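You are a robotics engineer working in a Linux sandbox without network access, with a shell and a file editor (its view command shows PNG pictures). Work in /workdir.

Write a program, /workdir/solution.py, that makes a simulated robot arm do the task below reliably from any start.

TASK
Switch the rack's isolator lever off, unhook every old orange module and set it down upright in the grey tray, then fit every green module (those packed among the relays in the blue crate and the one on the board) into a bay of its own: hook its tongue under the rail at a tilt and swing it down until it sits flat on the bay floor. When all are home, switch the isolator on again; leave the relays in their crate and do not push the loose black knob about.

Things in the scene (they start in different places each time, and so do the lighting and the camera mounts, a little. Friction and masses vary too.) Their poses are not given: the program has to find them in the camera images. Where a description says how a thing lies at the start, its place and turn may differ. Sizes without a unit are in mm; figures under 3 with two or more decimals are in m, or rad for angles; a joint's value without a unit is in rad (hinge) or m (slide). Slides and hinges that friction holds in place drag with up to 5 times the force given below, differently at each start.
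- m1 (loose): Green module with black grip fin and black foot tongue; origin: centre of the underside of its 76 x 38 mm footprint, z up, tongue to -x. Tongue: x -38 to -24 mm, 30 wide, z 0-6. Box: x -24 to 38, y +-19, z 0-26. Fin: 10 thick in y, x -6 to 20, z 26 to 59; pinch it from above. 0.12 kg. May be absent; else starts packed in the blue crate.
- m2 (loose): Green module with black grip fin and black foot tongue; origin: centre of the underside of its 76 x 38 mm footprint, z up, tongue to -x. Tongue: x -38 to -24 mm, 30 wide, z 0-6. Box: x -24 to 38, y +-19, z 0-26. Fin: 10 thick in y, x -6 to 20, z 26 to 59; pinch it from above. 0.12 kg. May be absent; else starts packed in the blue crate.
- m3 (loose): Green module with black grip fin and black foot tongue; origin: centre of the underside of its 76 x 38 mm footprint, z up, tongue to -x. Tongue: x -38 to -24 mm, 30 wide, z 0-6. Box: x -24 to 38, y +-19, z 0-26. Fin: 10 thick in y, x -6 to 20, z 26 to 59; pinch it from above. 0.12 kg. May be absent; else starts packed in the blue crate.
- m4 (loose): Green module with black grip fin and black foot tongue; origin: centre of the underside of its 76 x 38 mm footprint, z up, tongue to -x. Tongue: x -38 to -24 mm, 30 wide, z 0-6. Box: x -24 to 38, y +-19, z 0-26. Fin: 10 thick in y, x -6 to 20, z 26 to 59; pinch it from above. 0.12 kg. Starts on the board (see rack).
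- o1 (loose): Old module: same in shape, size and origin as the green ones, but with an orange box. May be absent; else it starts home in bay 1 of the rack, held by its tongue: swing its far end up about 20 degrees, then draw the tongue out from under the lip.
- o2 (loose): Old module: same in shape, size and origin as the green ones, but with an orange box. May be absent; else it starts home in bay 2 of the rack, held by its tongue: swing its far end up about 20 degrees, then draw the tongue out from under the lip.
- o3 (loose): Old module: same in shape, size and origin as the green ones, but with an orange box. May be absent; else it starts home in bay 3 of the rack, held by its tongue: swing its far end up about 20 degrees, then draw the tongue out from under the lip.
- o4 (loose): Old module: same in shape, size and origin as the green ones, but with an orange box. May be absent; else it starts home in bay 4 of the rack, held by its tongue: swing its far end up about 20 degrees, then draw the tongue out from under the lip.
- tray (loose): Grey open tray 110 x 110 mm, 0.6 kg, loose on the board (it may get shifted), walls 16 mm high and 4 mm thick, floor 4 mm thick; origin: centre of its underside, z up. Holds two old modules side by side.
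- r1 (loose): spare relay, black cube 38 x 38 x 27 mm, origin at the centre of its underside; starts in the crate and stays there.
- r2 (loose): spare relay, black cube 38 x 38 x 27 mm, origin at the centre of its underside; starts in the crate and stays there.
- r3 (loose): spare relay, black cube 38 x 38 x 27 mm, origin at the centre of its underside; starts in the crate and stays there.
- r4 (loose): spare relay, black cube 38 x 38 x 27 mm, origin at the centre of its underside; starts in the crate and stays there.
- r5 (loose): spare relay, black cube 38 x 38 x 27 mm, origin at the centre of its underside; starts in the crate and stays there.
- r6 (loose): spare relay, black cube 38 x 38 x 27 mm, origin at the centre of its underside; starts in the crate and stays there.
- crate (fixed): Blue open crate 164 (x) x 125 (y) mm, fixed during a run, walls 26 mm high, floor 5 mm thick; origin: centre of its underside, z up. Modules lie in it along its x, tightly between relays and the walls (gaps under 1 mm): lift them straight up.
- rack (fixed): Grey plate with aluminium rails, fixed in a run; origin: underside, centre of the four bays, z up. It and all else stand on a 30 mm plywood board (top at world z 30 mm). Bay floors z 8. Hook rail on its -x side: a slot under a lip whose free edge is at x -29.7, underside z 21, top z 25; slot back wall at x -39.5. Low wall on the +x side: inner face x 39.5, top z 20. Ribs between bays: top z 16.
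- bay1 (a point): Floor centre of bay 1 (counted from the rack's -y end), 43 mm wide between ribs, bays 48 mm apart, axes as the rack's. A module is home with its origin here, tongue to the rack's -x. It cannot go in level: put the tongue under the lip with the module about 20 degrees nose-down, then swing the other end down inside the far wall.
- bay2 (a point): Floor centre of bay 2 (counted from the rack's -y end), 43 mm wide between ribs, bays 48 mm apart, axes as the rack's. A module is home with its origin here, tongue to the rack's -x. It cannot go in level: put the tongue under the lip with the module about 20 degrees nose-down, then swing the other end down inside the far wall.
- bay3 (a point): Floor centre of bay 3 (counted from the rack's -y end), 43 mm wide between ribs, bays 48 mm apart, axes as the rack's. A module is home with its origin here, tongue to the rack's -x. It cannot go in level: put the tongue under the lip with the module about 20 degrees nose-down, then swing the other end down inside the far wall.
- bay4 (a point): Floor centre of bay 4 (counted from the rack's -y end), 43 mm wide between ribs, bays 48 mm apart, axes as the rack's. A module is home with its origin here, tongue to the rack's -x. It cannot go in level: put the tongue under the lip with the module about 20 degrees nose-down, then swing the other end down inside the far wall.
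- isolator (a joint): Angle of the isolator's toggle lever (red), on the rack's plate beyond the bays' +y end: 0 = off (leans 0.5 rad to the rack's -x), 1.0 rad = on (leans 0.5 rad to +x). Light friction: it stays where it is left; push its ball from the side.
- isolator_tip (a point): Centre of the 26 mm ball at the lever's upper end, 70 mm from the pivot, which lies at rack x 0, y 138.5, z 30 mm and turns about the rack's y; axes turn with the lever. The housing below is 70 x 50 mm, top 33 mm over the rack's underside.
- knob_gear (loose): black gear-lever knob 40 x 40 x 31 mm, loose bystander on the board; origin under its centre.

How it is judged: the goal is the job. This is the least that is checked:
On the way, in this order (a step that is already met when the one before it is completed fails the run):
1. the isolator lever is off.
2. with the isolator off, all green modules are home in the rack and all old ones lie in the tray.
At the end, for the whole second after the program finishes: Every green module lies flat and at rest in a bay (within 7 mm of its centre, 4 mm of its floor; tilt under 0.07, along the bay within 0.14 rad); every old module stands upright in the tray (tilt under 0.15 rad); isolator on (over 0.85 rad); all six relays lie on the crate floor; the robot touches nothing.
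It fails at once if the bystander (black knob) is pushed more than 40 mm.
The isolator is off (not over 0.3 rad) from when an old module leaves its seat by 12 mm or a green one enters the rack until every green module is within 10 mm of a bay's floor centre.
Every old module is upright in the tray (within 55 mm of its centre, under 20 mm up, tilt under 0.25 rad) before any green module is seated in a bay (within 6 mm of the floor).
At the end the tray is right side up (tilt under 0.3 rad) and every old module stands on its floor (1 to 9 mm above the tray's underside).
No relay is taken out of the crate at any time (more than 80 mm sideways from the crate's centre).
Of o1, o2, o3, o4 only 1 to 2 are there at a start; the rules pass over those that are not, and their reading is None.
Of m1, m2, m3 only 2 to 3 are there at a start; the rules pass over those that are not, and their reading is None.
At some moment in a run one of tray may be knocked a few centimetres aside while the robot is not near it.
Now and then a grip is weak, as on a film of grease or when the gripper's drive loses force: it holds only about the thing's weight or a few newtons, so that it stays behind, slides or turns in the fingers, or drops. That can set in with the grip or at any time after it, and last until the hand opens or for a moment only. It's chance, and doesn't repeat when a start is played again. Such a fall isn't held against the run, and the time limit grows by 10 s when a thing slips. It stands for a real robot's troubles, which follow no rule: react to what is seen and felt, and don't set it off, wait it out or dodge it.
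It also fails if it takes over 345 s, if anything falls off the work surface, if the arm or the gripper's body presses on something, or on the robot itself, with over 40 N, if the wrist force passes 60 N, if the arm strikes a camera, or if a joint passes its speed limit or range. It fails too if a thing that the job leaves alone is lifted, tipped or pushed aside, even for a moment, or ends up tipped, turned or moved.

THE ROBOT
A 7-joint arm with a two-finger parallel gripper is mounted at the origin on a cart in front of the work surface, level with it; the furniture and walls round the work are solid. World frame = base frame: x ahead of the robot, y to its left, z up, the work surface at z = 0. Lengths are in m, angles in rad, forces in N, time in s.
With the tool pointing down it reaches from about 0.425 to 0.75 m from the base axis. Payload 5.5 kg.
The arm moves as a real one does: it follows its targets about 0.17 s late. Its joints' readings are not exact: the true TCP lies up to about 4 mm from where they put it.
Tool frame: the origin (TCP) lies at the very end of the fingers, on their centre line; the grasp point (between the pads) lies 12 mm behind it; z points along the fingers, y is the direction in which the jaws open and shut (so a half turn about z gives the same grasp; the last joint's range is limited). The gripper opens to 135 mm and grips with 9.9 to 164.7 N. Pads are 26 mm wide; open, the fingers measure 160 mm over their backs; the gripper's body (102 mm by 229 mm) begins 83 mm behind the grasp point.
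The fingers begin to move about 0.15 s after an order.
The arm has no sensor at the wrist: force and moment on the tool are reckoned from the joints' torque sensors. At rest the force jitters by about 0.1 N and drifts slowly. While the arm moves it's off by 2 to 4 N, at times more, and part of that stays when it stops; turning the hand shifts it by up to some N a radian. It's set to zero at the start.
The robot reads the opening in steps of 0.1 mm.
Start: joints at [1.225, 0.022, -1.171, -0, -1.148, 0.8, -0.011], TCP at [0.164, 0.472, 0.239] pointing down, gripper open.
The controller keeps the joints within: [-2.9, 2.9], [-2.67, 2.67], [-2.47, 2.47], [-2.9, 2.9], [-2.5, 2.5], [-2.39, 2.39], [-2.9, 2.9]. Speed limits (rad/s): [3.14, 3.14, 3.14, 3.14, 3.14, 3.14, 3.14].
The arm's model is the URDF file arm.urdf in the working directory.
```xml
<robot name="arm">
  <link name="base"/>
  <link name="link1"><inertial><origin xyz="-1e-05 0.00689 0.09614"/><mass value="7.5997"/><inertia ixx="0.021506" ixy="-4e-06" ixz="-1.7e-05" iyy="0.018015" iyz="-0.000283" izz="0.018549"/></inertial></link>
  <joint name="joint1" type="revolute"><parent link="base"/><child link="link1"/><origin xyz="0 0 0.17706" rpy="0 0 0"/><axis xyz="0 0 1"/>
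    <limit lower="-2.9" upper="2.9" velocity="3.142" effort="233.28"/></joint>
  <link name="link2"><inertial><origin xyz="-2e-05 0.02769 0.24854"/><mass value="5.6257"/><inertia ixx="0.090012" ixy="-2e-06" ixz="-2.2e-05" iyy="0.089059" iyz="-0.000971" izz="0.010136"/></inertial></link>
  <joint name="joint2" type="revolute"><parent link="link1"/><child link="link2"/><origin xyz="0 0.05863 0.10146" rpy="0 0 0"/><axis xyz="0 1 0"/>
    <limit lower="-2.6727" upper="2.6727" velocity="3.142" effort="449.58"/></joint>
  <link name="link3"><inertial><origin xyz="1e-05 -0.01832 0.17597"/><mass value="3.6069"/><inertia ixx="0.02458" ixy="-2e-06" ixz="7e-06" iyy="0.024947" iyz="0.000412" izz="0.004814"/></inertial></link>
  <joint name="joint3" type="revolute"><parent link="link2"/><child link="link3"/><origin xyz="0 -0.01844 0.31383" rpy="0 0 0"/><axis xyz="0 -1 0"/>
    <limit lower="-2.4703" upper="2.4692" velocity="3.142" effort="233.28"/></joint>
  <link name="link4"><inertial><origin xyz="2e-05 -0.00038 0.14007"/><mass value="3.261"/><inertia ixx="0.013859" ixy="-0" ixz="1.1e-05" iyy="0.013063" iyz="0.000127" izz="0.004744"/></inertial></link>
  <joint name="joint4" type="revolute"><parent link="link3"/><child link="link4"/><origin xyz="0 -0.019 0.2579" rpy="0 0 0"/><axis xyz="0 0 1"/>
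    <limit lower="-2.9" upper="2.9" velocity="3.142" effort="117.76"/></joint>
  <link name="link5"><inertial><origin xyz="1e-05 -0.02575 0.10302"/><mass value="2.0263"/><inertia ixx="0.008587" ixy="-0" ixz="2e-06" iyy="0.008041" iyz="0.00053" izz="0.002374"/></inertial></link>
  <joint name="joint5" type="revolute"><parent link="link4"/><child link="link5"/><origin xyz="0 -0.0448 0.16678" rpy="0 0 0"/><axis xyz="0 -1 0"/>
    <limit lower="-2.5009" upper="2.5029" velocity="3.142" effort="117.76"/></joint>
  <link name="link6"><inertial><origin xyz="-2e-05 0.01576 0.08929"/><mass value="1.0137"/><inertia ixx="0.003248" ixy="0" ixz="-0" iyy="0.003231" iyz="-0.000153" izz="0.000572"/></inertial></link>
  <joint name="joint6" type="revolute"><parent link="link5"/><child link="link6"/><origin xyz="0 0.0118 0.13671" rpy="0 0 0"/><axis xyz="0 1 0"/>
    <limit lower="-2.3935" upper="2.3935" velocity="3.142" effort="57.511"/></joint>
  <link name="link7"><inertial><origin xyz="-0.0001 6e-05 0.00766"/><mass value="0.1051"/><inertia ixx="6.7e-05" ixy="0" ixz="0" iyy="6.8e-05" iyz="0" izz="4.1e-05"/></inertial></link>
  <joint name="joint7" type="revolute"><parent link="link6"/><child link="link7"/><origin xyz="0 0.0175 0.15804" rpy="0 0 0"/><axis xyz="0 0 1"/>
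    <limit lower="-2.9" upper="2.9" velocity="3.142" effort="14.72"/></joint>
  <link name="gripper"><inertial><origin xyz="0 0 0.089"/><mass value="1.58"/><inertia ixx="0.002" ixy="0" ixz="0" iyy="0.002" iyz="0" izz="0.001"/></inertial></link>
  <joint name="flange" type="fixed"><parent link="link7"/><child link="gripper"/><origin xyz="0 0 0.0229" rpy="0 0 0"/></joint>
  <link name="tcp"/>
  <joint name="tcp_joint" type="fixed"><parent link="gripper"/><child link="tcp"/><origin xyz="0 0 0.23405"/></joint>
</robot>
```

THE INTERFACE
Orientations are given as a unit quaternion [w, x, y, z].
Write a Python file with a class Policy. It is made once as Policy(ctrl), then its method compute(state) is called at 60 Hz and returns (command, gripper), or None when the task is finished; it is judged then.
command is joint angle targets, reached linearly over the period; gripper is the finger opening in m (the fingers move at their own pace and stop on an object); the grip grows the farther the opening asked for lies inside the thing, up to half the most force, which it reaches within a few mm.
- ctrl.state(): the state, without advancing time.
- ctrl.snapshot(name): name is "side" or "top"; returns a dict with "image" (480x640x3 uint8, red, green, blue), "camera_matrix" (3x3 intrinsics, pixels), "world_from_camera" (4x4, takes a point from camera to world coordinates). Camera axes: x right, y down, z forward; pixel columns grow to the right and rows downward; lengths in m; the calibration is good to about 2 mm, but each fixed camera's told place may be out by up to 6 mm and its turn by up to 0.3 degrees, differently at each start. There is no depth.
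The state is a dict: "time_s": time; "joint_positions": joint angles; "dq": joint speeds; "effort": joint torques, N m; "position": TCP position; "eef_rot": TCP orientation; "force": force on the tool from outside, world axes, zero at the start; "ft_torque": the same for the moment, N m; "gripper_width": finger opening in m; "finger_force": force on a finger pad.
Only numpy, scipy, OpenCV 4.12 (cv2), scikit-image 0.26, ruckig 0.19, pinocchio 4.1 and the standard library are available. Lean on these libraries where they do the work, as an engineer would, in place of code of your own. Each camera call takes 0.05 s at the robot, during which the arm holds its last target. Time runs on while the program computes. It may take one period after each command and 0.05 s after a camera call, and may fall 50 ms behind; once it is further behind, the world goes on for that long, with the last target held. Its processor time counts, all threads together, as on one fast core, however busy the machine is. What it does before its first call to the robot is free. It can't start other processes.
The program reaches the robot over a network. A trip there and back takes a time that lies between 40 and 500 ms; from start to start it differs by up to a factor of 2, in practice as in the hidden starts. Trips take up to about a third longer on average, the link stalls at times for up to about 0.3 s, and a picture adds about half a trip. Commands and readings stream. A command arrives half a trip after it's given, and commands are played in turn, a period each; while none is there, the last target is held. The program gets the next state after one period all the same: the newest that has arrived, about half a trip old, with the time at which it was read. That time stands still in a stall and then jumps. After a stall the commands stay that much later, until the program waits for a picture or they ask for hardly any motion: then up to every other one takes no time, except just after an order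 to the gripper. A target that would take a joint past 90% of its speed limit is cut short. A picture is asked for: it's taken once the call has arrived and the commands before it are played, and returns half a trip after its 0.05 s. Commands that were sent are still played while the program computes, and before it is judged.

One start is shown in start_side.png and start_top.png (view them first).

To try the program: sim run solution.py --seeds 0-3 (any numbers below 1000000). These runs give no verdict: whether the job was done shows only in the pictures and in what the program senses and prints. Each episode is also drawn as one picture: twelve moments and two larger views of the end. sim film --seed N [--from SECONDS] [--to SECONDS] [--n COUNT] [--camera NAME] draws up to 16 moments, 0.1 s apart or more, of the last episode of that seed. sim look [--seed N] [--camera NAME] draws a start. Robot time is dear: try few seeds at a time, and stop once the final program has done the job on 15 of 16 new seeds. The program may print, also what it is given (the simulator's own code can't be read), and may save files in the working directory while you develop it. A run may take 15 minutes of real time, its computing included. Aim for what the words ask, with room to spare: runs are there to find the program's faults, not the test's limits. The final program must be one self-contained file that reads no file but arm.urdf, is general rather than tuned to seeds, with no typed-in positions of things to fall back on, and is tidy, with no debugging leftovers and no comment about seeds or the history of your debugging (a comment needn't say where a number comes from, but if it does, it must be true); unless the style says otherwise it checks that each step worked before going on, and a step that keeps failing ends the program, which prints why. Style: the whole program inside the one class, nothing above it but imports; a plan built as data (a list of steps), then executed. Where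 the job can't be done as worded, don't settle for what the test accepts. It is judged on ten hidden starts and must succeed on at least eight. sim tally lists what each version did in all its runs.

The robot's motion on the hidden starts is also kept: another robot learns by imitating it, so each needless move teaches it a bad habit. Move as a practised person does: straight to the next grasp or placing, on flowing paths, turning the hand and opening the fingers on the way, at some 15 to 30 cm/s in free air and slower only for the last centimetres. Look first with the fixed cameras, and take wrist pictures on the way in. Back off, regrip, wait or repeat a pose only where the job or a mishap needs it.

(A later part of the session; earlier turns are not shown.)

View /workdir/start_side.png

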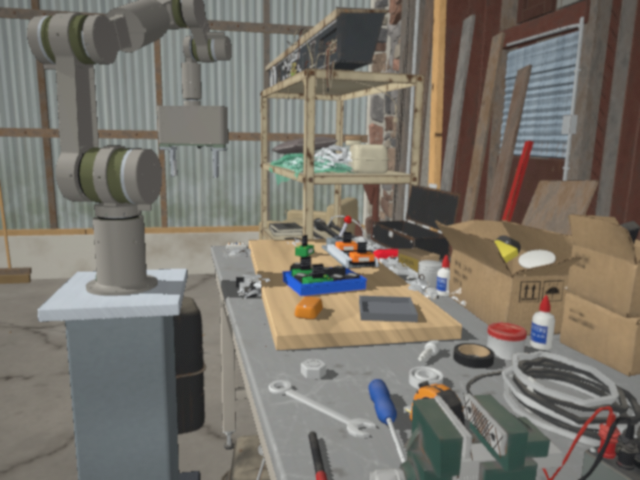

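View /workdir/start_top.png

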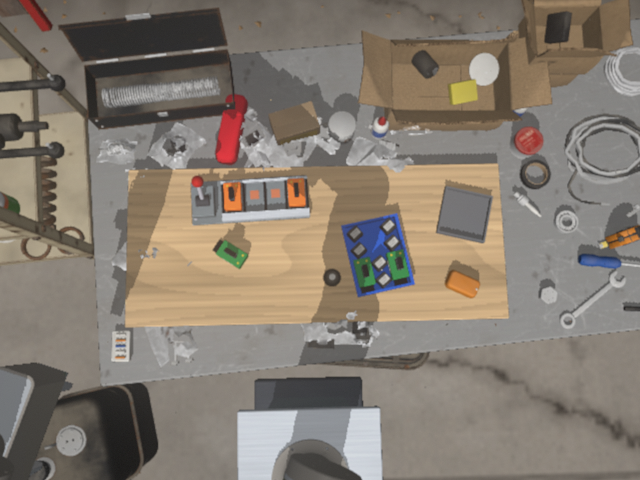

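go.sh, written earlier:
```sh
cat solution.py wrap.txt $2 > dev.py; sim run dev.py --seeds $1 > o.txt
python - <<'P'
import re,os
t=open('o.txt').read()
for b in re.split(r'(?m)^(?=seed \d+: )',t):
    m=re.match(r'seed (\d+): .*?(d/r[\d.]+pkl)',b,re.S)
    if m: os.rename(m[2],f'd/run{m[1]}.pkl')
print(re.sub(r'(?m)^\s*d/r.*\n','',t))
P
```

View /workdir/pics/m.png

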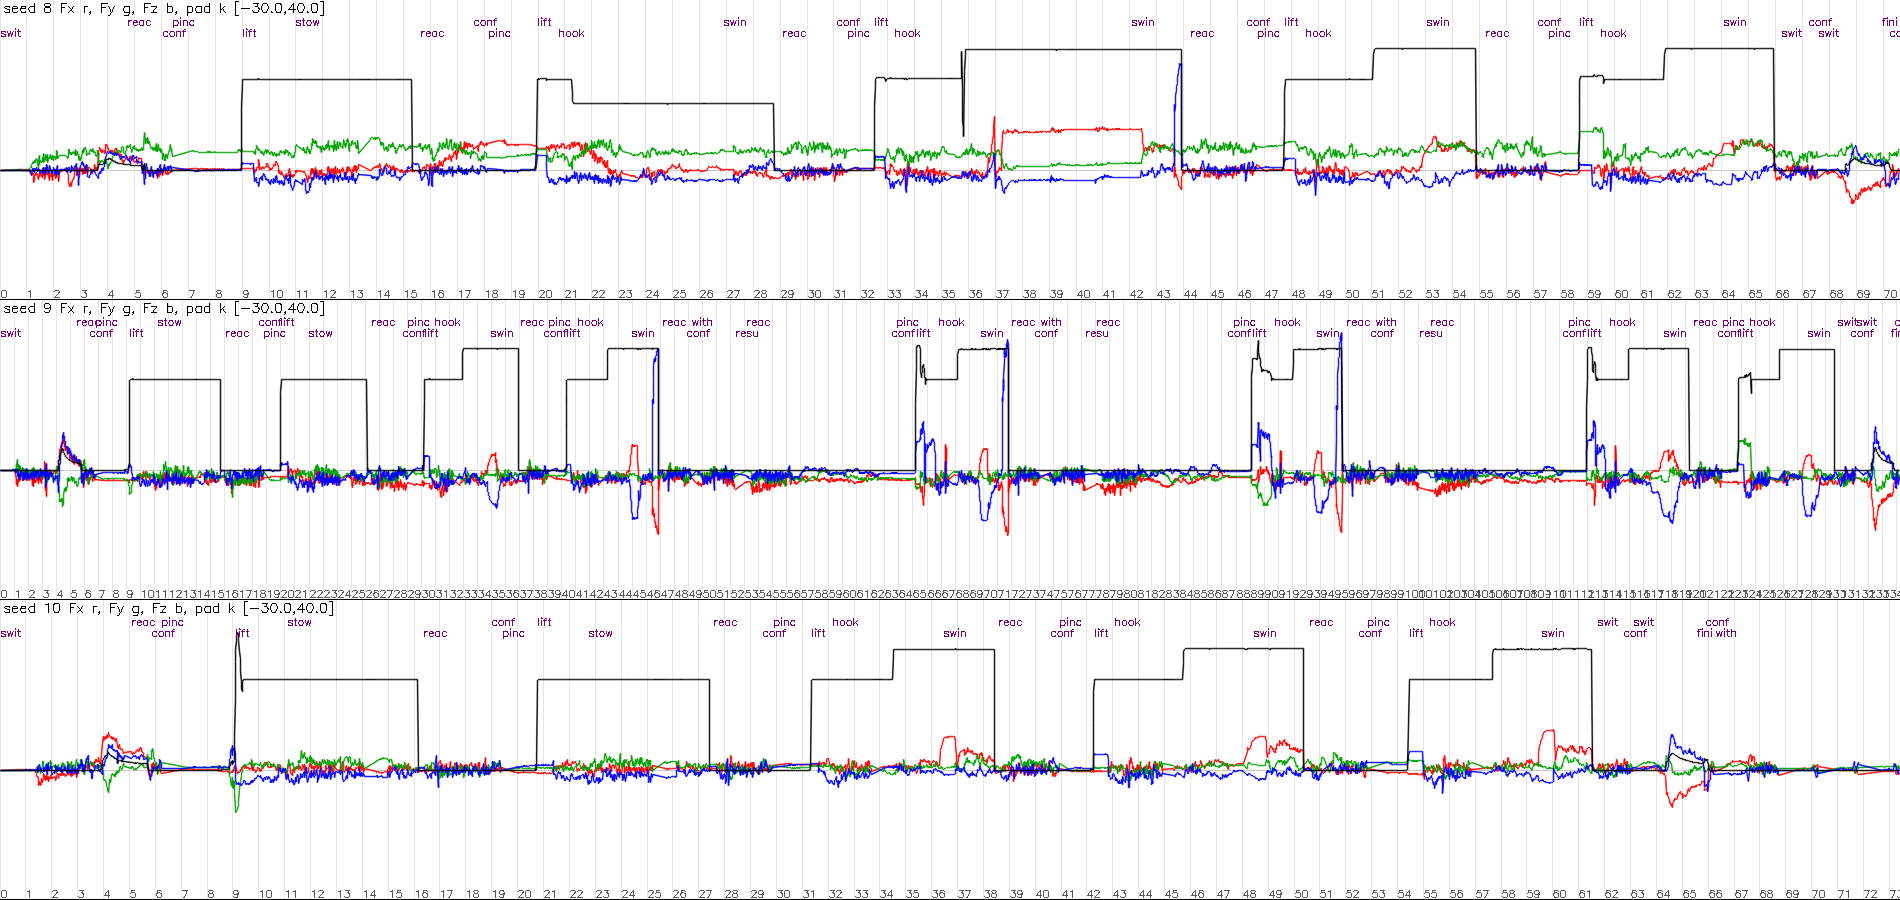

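```bash
cd /workdir && cat -n solution.py | sed -n 1,480p
```

```bash
cd /workdir && cat -n solution.py | sed -n 480,1000p
```

```bash
cd /workdir && cat go.sh wrap.txt drop.txt vis.py ed.py rs.py show.py tip.py pl.py off.py; ls d pics; sim tally
```

```text
     1	from collections import Counter, deque
     2	from itertools import chain
     3	
     4	import cv2
     5	import numpy as np
     6	import pinocchio as pin
     7	from scipy.linalg import block_diag
     8	from scipy.optimize import approx_fprime, linear_sum_assignment
     9	from scipy.spatial.transform import Rotation
    10	
    11	
    12	class Policy:
    13	    """Swaps the old modules of a rack for green ones, with the isolator off meanwhile.
    14	
    15	    Things are located by fitting box models to the top camera's picture. The offset between that
    16	    camera and the arm is felt: in x on meeting the lever's ball, in y on meeting the first fin.
    17	    The side camera shows how a module hangs in the fingers before it is put down.
    18	
    19	    Lengths are in mm, poses are 4 x 4 matrices in the top camera's idea of the world. The hand's
    20	    frame lies at the TCP, with z up along the fingers and y along the jaws' travel.
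    21	    """
    22	
    23	    class Mishap(Exception):
    24	        """A step did not work."""
    25	
    26	    # Models: boxes (x0, x1, y0, y1, z0, z1, material), each painted over those before it.
    27	    BAYS = (-72, -24, 24, 72)
    28	    MODULE = [(-38, -24, -15, 15, 0, 6, 0), (-24, 38, -19, 19, 0, 26, 1), (-24, 38, -19, 19, 26, 26, 3),
    29	              (28.5, 33.5, -13, -8, 26, 26, 2), (28.5, 33.5, 8, 13, 26, 26, 2),
    30	              (-6, 20, -5, 5, 26, 59, 0)]
    31	    FLANK = [(-24, 38, -19, -19, 0, 26, 0), (-8.5, 22.5, -19, -19, 6, 17.5, 1)]
    32	    RACK = ([(-47.5, 45.5, -98.5, 168, 0, 8, 0)]
    33	            + [(2.5, 22.5, y - 10, y + 10, 8, 8, 1) for y in BAYS]
    34	            + [(39.5, 45.5, -98.5, 98.5, 8, 20, 2)]
    35	            + [(-39.5, 39.5, y - 2.5, y + 2.5, 8, 16, 3) for y in (-96, -48, 0, 48, 96)]
    36	            + [(-47.5, -29.7, -98.5, 98.5, 8, 25, 2), (-35, 35, 113.5, 163.5, 8, 33, 4),
    37	               (-11, 11, 124, 153, 33, 38, 5)])
    38	    TRAY = [(-55, 55, -55, 55, 0, 4, 0), (51, 55, -55, 55, 0, 16, 1), (-55, 55, 51, 55, 0, 16, 1),
    39	            (-55, 55, -55, -51, 0, 16, 1), (-55, -51, -55, 55, 0, 16, 1)]
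    40	    CRATE = [(-82, 82, -62.5, 62.5, 0, 5, 0)]
    41	    FINGERS = [(-13, 13, 5, 17.5, 0, 60, 0), (-13, 13, -17.5, -5, 0, 60, 0)]
    42	    CORNERS = np.array([[i >> 2, 2 + (i >> 1 & 1), 4 + (i & 1)] for i in range(8)])
    43	    FACES = np.array([[0, 1, 3, 2], [4, 6, 7, 5], [0, 4, 5, 1], [2, 3, 7, 6], [0, 2, 6, 4], [1, 5, 7, 3]])
    44	
    45	    REDNESS = np.float32([1, -2, 1])
    46	    BLUR = {"top": 0.7, "side": 1.0}    # pixels
    47	
    48	    BOARD = 30              # height of the board's top
    49	    CARRY = 108             # height of a carried module's underside: clear of all fins
    50	    GRASP = (7, 0, 34)      # the TCP in the frame of a module held by its fin
    51	    LIGHT, FIRM = 0.6, 0.8  # how far inside the fin the opening is asked for; light grips slide in a jam
    52	    TILT = 0.35             # nose-down tilt for hooking and unhooking
    53	    OFF, ON = 0.0, 1.0      # lever angles
    54	    FAST, BRISK, SLOW = 280, 140, 35    # mm/s
    55	    TURN = 1.7              # rad/s
    56	    MAX_FORCE = 40          # N
    57	    STICTION = np.array([3.4, 4.8, 4.7, 4.7, 3.2, 5.6, 2.3]) / 1000     # rad, measured
    58	    WIND_UP = 0.25          # s, measured
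    59	    TRIES = 4
    60	    RATE = 60
    61	
    62	    def __init__(self, ctrl):
    63	        cv2.setNumThreads(1)
    64	        self.model = pin.buildModelFromUrdf("arm.urdf")
    65	        self.data = self.model.createData()
    66	        self.tcp = self.model.getFrameId("tcp")
    67	        self.kernel = np.hanning(24)[1:-1] / np.hanning(24).sum()
    68	        self.ctrl = ctrl
    69	        self.state = ctrl.state()
    70	        self.q = np.array(self.state["joint_positions"])
    71	        self.heading, self.wound = np.zeros(7), np.zeros(7)
    72	        self.wrist_bend = self.q[4] + self.q[5]
    73	        self.offset = np.zeros(3)       # where the arm finds a thing, less where the top camera sees it
    74	        self.felt = set()               # the rack's axes along which that offset has been felt
    75	        self.opening = self.state["gripper_width"] * 1000
    76	        self.holding = False
    77	        self.back_wall = -39.3          # rack x of a tilted module's tongue where it last met the slot's end
    78	        self.forces = deque(maxlen=12)
    79	        self.halt()
    80	        self.script = self.run()
    81	
    82	    def compute(self, state):
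    83	        self.state = state
    84	        self.forces.append(state["force"])
    85	        try:
    86	            next(self.script)
    87	        except StopIteration:
    88	            return None
    89	        self.trail.append(self.goal.copy())
    90	        q = self.solve_joints(self.kernel @ np.array(self.trail))
    91	        # A reversing joint sticks until its servo has wound up; a fading nudge bridges that.
    92	        self.heading = np.clip(self.heading + (q - self.q) / 3e-4, -1, 1)
    93	        nudge = self.heading - self.wound
    94	        self.wound += nudge / (self.WIND_UP * self.RATE)
    95	        self.q = q
    96	        return q + self.STICTION * nudge, self.opening / 1000
    97	
    98	    # ------------------------------------------------------------------ the plan
    99	
   100	    def run(self):
   101	        """Look, plan, execute; after a mishap, look again and plan what is left."""
   102	        try:
   103	            self.survey_fixtures()
   104	        except self.Mishap as mishap:
   105	            print(f"Stopped: {mishap}")
   106	            return
   107	        failures = Counter()
   108	        plan = self.make_plan()
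   109	        while plan:
   110	            step, *args = plan.pop(0)
   111	            try:
   112	                yield from step(*args)
   113	            except self.Mishap as mishap:
   114	                print(f"{self.state['time_s']:.1f} s, {step.__name__}: {mishap}")
   115	                key = step.__name__, sum(m["place"] is not None and m["seen"] for m in self.modules)
   116	                failures[key] += 1
   117	                if failures[key] == self.TRIES:
   118	                    print(f"Stopped: {step.__name__} has failed {self.TRIES} times")
   119	                    return
   120	                plan = [(self.withdraw,), (self.resurvey,)]
   121	            if step == self.resurvey and not plan:
   122	                plan = self.make_plan()
   123	        print("Done: the green modules are home, the old ones in the tray, the isolator is on")
   124	
   125	    def make_plan(self):
   126	        """The steps, as (action, arguments...), that lead from the present scene to the goal."""
   127	        def fetch(module):
   128	            return [(self.reach, module), (self.confirm, not module["old"]), (self.pinch, module), (self.lift, module)]
   129	
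   130	        # Strays first, as they may be in the way; then from the lever's end towards the tray,
   131	        # so that the arm does not hide what it has just put down.
   132	        todo = sorted((m for m in self.modules if m["place"] is None),
   133	                      key=lambda m: (not m["old"], not m["stray"], -m["pose"][1, 3]))
   134	        plan = [(self.switch, self.OFF)] if todo and self.lever > 0.2 else []
   135	        for module in todo:
   136	            if self.fallen(module["pose"]):
   137	                return plan + fetch(module) + [(self.stand_up, module), (self.withdraw,), (self.resurvey,)]
   138	        bays = [bay for bay in (3, 2, 1, 0) if all(m["place"] != bay for m in self.modules)]
   139	        if len(bays) > sum(not m["old"] for m in todo) and 1 in bays:
   140	            bays.remove(1)
   141	        for module in todo:
   142	            if module["old"]:
   143	                plan += fetch(module) + [(self.stow, module)]
   144	            else:
   145	                bay = bays.pop(0)
   146	                plan += fetch(module) + [(self.hook, module, bay), (self.swing_home, module, bay)]
   147	        return plan + [(self.switch, self.ON), (self.finish,)]
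   148	
   149	    # ------------------------------------------------------------------ steps
   150	
   151	    def switch(self, angle):
   152	        """Push the lever's ball over with the edges of the nearly closed fingers."""
   153	        side = -1 if angle == self.ON else 1
   154	
   155	        def pusher(lever, gap=0.0, rise=0.0, y=0.0):
   156	            ball = self.ball(lever)
   157	            depth = 12.5 + side * 5 * (lever - 0.5)
   158	            return self.rack @ self.pose(ball[0] + side * (25.5 + gap), ball[1] + y, ball[2] - depth + rise)
   159	
   160	        gap = 8 if 0 in self.felt else 15
   161	        if side < 0 and self.local(self.rack, self.hand())[1] < 90:
   162	            yield from self.move(pusher(self.lever, gap + 4, 12, -45), self.FAST, 7)
   163	        else:
   164	            yield from self.move(pusher(self.lever, gap + 4, 48), self.FAST, 7)
   165	        yield from self.move(pusher(self.lever, gap), self.BRISK)
   166	        if angle == self.ON:
   167	            yield from self.confirm(True, True)
   168	        start = self.local(self.rack, pusher(self.lever))[0]
   169	        course = [self.move(pusher(lever), 45) for lever in np.linspace(self.lever, angle + side * 0.015, 16)]
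   170	        last, touched = self.state, False
   171	        for _ in chain(*course, self.hold(0.2)):
   172	            yield
   173	            if not touched and self.state["finger_force"] > 0.05:
   174	                touched = True
   175	                met = np.mean([self.local(self.rack, self.hand(state))[0] for state in (last, self.state)])
   176	                self.learn_offset(0, met - start)
   177	            last = self.state
   178	        if not touched:
   179	            raise self.Mishap("the fingers missed the lever")
   180	        self.lever, self.lever_seen = angle, False
   181	        yield from self.move(pusher(angle, 8, 9), 80)
   182	
   183	    def reach(self, module):
   184	        """Bring the open fingers down on either side of a module's fin."""
   185	        fallen = self.fallen(module["pose"])
   186	        module["grip"] = self.side_grip(module["pose"]) if fallen else self.pose(*self.GRASP)
   187	        grasp = module["pose"] @ module["grip"]
   188	        # The last joint cannot turn all the way round; the closing jaws turn the module the rest.
   189	        turn = self.wrap(self.angles(grasp)[0] - np.arctan2(grasp[1, 3], grasp[0, 3]))
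   190	        module["askew"] = np.clip(turn, -2.84, 2.84) - turn
   191	        grasp[:3, :3] = self.pose(yaw=module["askew"])[:3, :3] @ grasp[:3, :3]
   192	        unsure = module["askew"] or module["stray"] or 1 not in self.felt
   193	        above = grasp @ self.pose(z=31 + (self.perch(module["pose"]) if module["stray"] else 0))
   194	        yield from self.travel(self.raised(above, max(self.CARRY + 16, above[2, 3] + 20)),
   195	                               46 if fallen else 36 if unsure else 26)
   196	        yield from self.move(above, self.BRISK)
   197	        if not module["stray"]:
   198	            yield from self.move(grasp @ self.pose(z=8), 90)
   199	            yield from self.move(grasp, 60, None if unsure else 20)
   200	            return
   201	        # A stray may rest on other things: go down slowly and stop if the fingertips touch.
   202	        for _ in chain(self.move(grasp, 8), self.settle()):
   203	            yield
   204	            if self.state["finger_force"] > 0.5:
   205	                self.halt()
   206	                yield from self.move(self.hand() @ self.pose(z=3 if fallen else 7), self.SLOW, guard=False)
   207	                return
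   208	
   209	    def confirm(self, olds_required=False, greens_required=False):
   210	        """While the hand is at rest elsewhere, see that the lever and the modules are as they were left."""
   211	        yield from self.hold(0.4)
   212	        if not self.lever_seen:
   213	            angle = self.see_lever(self.look("side"))
   214	            if abs(angle - self.lever) > 0.12:
   215	                raise self.Mishap(f"the lever stands at {angle:.2f} rad")
   216	            self.lever_seen = True
   217	        pending = [m for m in self.modules if not m["seen"] and not self.hidden(m["pose"][:3, 3])]
   218	        tray_matters = any(m["old"] and not (m["place"] and m["seen"]) for m in self.modules)
   219	        if pending or tray_matters:
   220	            top = self.look("top")
   221	            if tray_matters and not self.hidden(self.tray[:3, 3]):
   222	                self.find_tray(top)
   223	            for module in pending:
   224	                found = self.find_modules(top, module["old"], module["pose"])
   225	                if not found or self.place_of(found[0], module) != module["place"]:
   226	                    raise self.Mishap("a module is not where it was put")
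   227	                module.update(pose=found[0], seen=True, fast=not module["old"])
   228	        if any(not m["seen"] and (olds_required if m["old"] else greens_required) for m in self.modules):
   229	            raise self.Mishap("the arm hides a module that is yet to be checked")
   230	
   231	    def pinch(self, module):
   232	        """Close on the fin; the opening at which a finger meets it tells how far off centre it is."""
   233	        fin = 26 if self.fallen(module["pose"]) else 10
   234	        across = self.hand()[:3, 1]
   235	        speed = 26 if 1 in self.felt else 18
   236	        module["fast"] = False
   237	        log, met, centred = [], None, bool(module["askew"])
   238	        for _ in range(3 * self.RATE):
   239	            self.opening = max(fin - self.LIGHT, self.opening - speed / self.RATE)
   240	            yield
   241	            width, pad = self.state["gripper_width"] * 1000, self.state["finger_force"]
   242	            if not log or self.state["time_s"] > log[-1][0]:
   243	                log.append((self.state["time_s"], width, self.state["force"] @ across))
   244	            if met is None and pad > 0.03 and len(log) > 4:
   245	                met = len(log) - 1
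   246	            if met and not centred and (len(log) > met + 8 or pad > 8):
   247	                _, widths, forces = np.array(log).T
   248	                push = forces[met:].mean() - forces[max(met - 6, 0):met].mean()
   249	                error = np.sign(push) * max(widths[met - 1:met + 1].mean() - fin - 0.3, 0) / 2 * (abs(push) > 0.1)
   250	                self.goal[:3] += across * error
   251	                self.note_error(module, across * error)
   252	                centred = True
   253	            if width < fin + 0.6 and pad > 8 or width < fin - self.LIGHT + 0.2:
   254	                break
   255	        else:
   256	            if abs(width - fin) > 4:
   257	                raise self.Mishap(f"the fingers stopped {width:.0f} mm apart, so not on the fin")
   258	        self.holding = True
   259	        self.check_grip()
   260	
   261	    def lift(self, module):
   262	        """Take the module up, first drawing its tongue out if that is under the lip."""
   263	        hand, grip = self.hand(), module["grip"]
   264	        pose = hand @ np.linalg.inv(grip)
   265	        if self.hooked(pose):
   266	            yaw, pitch, _ = self.angles(pose)
   267	            tip = self.pose(*self.apply(pose, np.array([-38, 0, 0])), yaw)
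   268	            out = -22 - self.local(self.rack, tip)[0]
   269	
   270	            def tilted(x, z, tilt):
   271	                return tip @ self.pose(x, 0, z, 0, -tilt) @ self.pose(38) @ grip
   272	
   273	            yield from self.move(tilted(0, 1.5, -pitch), 10)
   274	            for tilt in np.linspace(-pitch, self.TILT, 8)[1:]:
   275	                yield from self.move(tilted(np.interp(tilt, (0.17, self.TILT), (0, 3)), 2, tilt), self.SLOW,
   276	                                     turn=0.22 + abs(tilt + pitch))
   277	            yield from self.move(tilted(out, 2.5, self.TILT), self.SLOW)
   278	            yield from self.move(tilted(out + 2, 24, self.TILT), 70)
   279	            hand = tilted(out, 24, 0.15)
   280	        else:
   281	            yield from self.move(self.pose(z=10) @ hand, 50)
   282	            yield from self.move(self.pose(z=32) @ hand, 90)
   283	        yield from self.move(self.raised(hand, max(self.CARRY + self.GRASP[2], hand[2, 3] + 45)), self.BRISK)
   284	
   285	    def stand_up(self, module):
   286	        """Turn a fallen module nearly upright over a free part of the board and let it settle there."""
   287	        grip = module["grip"]
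   288	        side = np.sign(grip[1, 2])
   289	        x, y = self.free_spot
   290	        pose = self.pose(x, y, self.BOARD + 10, np.arctan2(y, x) + side * np.pi / 2, 0, -side * 0.45)
   291	        yield from self.travel(self.raised(pose, self.CARRY + 10) @ grip)
   292	        yield from self.move(self.pose(z=15) @ pose @ grip, self.BRISK)
   293	        yield from self.move(pose @ grip, self.SLOW)
   294	        yield from self.release(module, pose, None)
   295	
   296	    def stow(self, module):
   297	        """Set an old module down in the tray, which may have been knocked aside on the way there."""
   298	        yield from self.travel(self.raised(self.tray_slot(), self.CARRY) @ module["grip"])
   299	        yield from self.hold(0.6)
   300	        side = self.look("side")
   301	        self.follow_tray(side)
   302	        side["camera"][:3, 3] -= self.tray_bias
   303	        slot, grip = self.tray_slot(), self.see_grip(side, True)
   304	        shift = np.linalg.inv(module["grip"]) @ grip
   305	        if abs(shift[0, 3]) < 6 and abs(shift[2, 3]) < 3 and shift[2, 2] > np.cos(0.12):
   306	            grip = module["grip"]
   307	        yield from self.move(self.raised(slot, self.CARRY) @ grip, self.BRISK)
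   308	        yield from self.move(slot @ self.pose(z=40) @ grip, self.BRISK)
   309	        yield from self.move(slot @ self.pose(z=14) @ grip, 100)
   310	        yield from self.move(slot @ self.pose(z=1.5) @ grip, self.SLOW)
   311	        yield from self.release(module, slot, "tray")
   312	
   313	    def hook(self, module, bay):
   314	        """Carry a green module to its bay and slide its tongue under the lip until it meets the back wall."""
   315	        yield from self.travel(self.in_bay(bay, -23, self.CARRY - self.BOARD - 8, self.TILT) @ module["grip"])
   316	        yield from self.hold(0.65)
   317	        grip = module["grip"] = self.see_grip(self.look("side"), False)
   318	        self.opening = 10 - self.FIRM
   319	        yield from self.move(self.in_bay(bay, -23, 22, self.TILT) @ grip, self.BRISK)
   320	        yield from self.move(self.in_bay(bay, -23.5, 5, self.TILT) @ grip, self.SLOW)
   321	        yield from self.move(self.in_bay(bay, -28, 2, self.TILT) @ grip, 25)
   322	        free = None
   323	        for depth in (0.8, 2.6, 4.4):
   324	            yield from self.move(self.in_bay(bay, self.back_wall - depth, 1.8, self.TILT) @ grip, 20)
   325	            free = np.mean(self.forces, 0) if free is None else free
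   326	            for _ in self.settle():
   327	                yield
   328	                if (self.state["force"] - free) @ self.rack[:3, 0] > 5:
   329	                    tip = self.local(self.rack, self.hand(self.state) @ np.linalg.inv(grip) @ self.pose(-38))[0]
   330	                    if tip > self.back_wall + 5:
   331	                        raise self.Mishap("the tongue caught before it was under the lip")
   332	                    module["tip"] = tip
   333	                    self.back_wall = np.clip(tip, -41.5, -35.5)
   334	                    return
   335	        print("The back wall was not felt: the module may be sliding in the fingers")
   336	        module["tip"] = self.back_wall - 2
   337	
   338	    def swing_home(self, module, bay):
   339	        """Swing the hooked module down about its tongue, keeping that against the back wall, and let go."""
   340	        for tilt in np.linspace(self.TILT, 0, 8):
   341	            x = module["tip"] - np.interp(tilt, (0, 0.08, 0.2, self.TILT), (0.8, 1.8, 1.8, 0))
   342	            pose = self.in_bay(bay, x, np.interp(tilt, (0, 0.1), (1.2, 1.8)), tilt)
   343	            yield from self.move(pose @ module["grip"], self.SLOW, turn=0.3)
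   344	        yield from self.release(module, self.in_bay(bay, -38, 0, 0), bay)
   345	
   346	    def release(self, module, pose, place):
   347	        yield from self.hold(0.35)
   348	        self.holding = False
   349	        self.opening += 16
   350	        module.update(pose=pose, place=place, seen=False, stray=False)
   351	        yield from self.hold(0.2)
   352	        hand = self.hand()
   353	        yield from self.move(hand @ self.pose(z=28), 110)
   354	        yield from self.move(self.raised(self.hand(), self.CARRY + 16), self.BRISK)
   355	
   356	    def finish(self):
   357	        yield from self.move(self.pose(z=45) @ self.hand(), self.BRISK)
   358	        yield from self.confirm()
   359	
   360	    def withdraw(self):
   361	        """Take the hand up and out of the top camera's way."""
   362	        if self.opening < 20 or self.holding:
   363	            self.opening += 16
   364	            yield from self.move(self.pose(z=2) @ self.hand(), 6, guard=False)
   365	        self.holding = False
   366	        yield from self.move(self.raised(self.hand(), 175), self.BRISK, guard=False)
   367	        bearing = np.copysign(1.1, self.goal[1])
   368	        yield from self.move(self.pose(450 * np.cos(bearing), 450 * np.sin(bearing), 190, bearing * 0.8), self.FAST)
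   369	        yield from self.hold(0.5)
   370	
   371	    def resurvey(self):
   372	        self.lever = self.see_lever(self.look("side"))
   373	        self.lever_seen = True
   374	        self.survey_modules(self.look("top"))
   375	        yield
   376	
   377	    # ------------------------------------------------------------------ places
   378	
   379	    def in_bay(self, bay, x, height, tilt):
   380	        """Pose of a nose-down module whose tongue's lower edge is at rack x, this high over the floor."""
   381	        return self.rack @ self.pose(x, self.BAYS[bay], 8 + height, 0, -tilt) @ self.pose(38)
   382	
   383	    def over(self, frame, box, pose, margin=0):
   384	        x, y, _ = self.local(frame, pose)
   385	        return box[0] - margin < x < box[1] + margin and box[2] - margin < y < box[3] + margin
   386	
   387	    def floor_at(self, pose):
   388	        """Height over the board of the floor under a pose."""
   389	        floors = ((self.rack, self.RACK[0]), (self.tray, self.TRAY[0]), (self.crate, self.CRATE[0]))
   390	        return max((box[5] for frame, box in floors if self.over(frame, box, pose)), default=0)
   391	
   392	    def nearest_bay(self, pose):
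   393	        return int(np.argmin(np.abs(self.local(self.rack, pose)[1] - np.array(self.BAYS))))
   394	
   395	    def hooked(self, pose):
   396	        x, y, z = self.local(self.rack, pose @ self.pose(-38))
   397	        return -44 < x < -26 and abs(y) < 85 and z < 19 and pose[:3, 0] @ self.rack[:3, 0] > 0.9 and pose[2, 2] > 0.9
   398	
   399	    @staticmethod
   400	    def fallen(pose):
   401	        return pose[2, 2] < 0.5
   402	
   403	    def side_grip(self, pose):
   404	        """The hand's pose on the ends of a fallen module's fin, in the module's frame."""
   405	        up, lean = np.sign(pose[2, 1]), 0.35
   406	        grip = self.pose(7, -5 * up, 45)
   407	        grip[:3, 0], grip[:3, 2] = (0, -up * np.sin(lean), np.cos(lean)), (0, up * np.cos(lean), np.sin(lean))
   408	        grip[:3, 1] = np.cross(grip[:3, 2], grip[:3, 0])
   409	        return grip
   410	
   411	    def perch(self, pose):
   412	        """How far over the floor a stray module may be held up by the things around it."""
   413	        things = ((self.crate, self.CRATE[0], 30), (self.rack, self.RACK[0], 17), (self.tray, self.TRAY[0], 12))
   414	        return max((height for frame, box, height in things if self.over(frame, box, pose, 15)), default=0)
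   415	
   416	    def place_of(self, pose, module):
   417	        """"tray" or the bay's index if a module in this pose is where it belongs, else None."""
   418	        if module["old"]:
   419	            footprint = self.corners(np.linalg.inv(self.tray) @ pose, self.MODULE[:2])[..., :2]
   420	            others = [m for m in self.modules if m["old"] and m is not module]
   421	            roomy = all(self.over(self.tray, self.TRAY[0], m["pose"]) for m in others) or self.gap_beside(pose)[1] > 44
   422	            return "tray" if np.abs(footprint).max() < 54.5 and pose[2, 2] > np.cos(0.13) and roomy else None
   423	        bay = self.nearest_bay(pose)
   424	        error = np.linalg.inv(self.in_bay(bay, -38, 0, 0)) @ pose
   425	        home = np.abs(error[:2, 3]).max() < 4.5 and (np.abs(self.angles(error)) < (0.12, 0.09, 0.14)).all()
   426	        return bay if home else None
   427	
   428	    def tray_slot(self):
   429	        """Where the held module goes: the tray's middle, or one of its halves if there are two."""
   430	        olds = [m for m in self.modules if m["old"]]
   431	        for other in olds:
   432	            if other["place"]:
   433	                return self.gap_beside(other["pose"])[0]
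   434	        return self.tray_frames()[0] @ self.pose(y=-23.5 if len(olds) > 1 else 0)
   435	
   436	    def tray_frames(self):
   437	        """Two frames on the tray's floor, square to each other and its walls; the first points nearest to ahead."""
   438	        yaw = (self.angles(self.tray)[0] + np.pi / 4) % (np.pi / 2) - np.pi / 4
   439	        return [self.pose(*self.tray[:2, 3], self.BOARD + 4, a) for a in (yaw, yaw - np.copysign(np.pi / 2, yaw))]
   440	
   441	    def gap_beside(self, pose):
   442	        """Centre and width of the widest strip of the tray that a module leaves free."""
   443	        gaps = []
   444	        for frame in self.tray_frames():
   445	            y = self.corners(np.linalg.inv(frame) @ pose, self.MODULE[:2])[..., 1]
   446	            gaps += [(frame @ self.pose(y=(a + b) / 2), b - a) for a, b in ((-51, y.min()), (y.max(), 51))]
   447	        return max(gaps, key=lambda gap: gap[1])
   448	
   449	    @staticmethod
   450	    def ball(lever):
   451	        """Centre of the lever's ball in the rack's frame."""
   452	        return np.array([70 * np.sin(lever - 0.5), 138.5, 30 + 70 * np.cos(lever - 0.5)])
   453	
   454	    def note_error(self, module, error):
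   455	        """A fin was felt this far from where it was seen; the same will go for its neighbours."""
   456	        if 1 not in self.felt:
   457	            self.learn_offset(1, error @ self.rack[:3, 1])
   458	        elif not module["stray"] and self.over(self.crate, self.CRATE[0], module["pose"]):
   459	            for other in self.modules:
   460	                if other["fast"] and self.over(self.crate, self.CRATE[0], other["pose"]):
   461	                    other["pose"] = self.pose(*0.6 * error) @ other["pose"]
   462	
   463	    def learn_offset(self, axis, error):
   464	        if axis not in self.felt:
   465	            self.felt.add(axis)
   466	            self.offset += self.rack[:3, axis] * error
   467	
   468	    # ------------------------------------------------------------------ motion
   469	
   470	    def move(self, hand, speed, opening=None, turn=TURN, guard=True):
   471	        """Run the goal straight to a hand pose. compute() smooths it, so that moves flow into each other."""
   472	        change = self.coordinates(hand) - self.goal
   473	        ticks = max(1, round(self.RATE * max(np.linalg.norm(change[:3]) / speed, np.abs(change[3:]).max() / turn)))
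   474	        for left in range(ticks, 0, -1):
   475	            self.goal += change / ticks
   476	            if opening is not None:
   477	                self.opening += (opening - self.opening) / left
   478	            yield
   479	            if guard:
   480	                self.watch()
```

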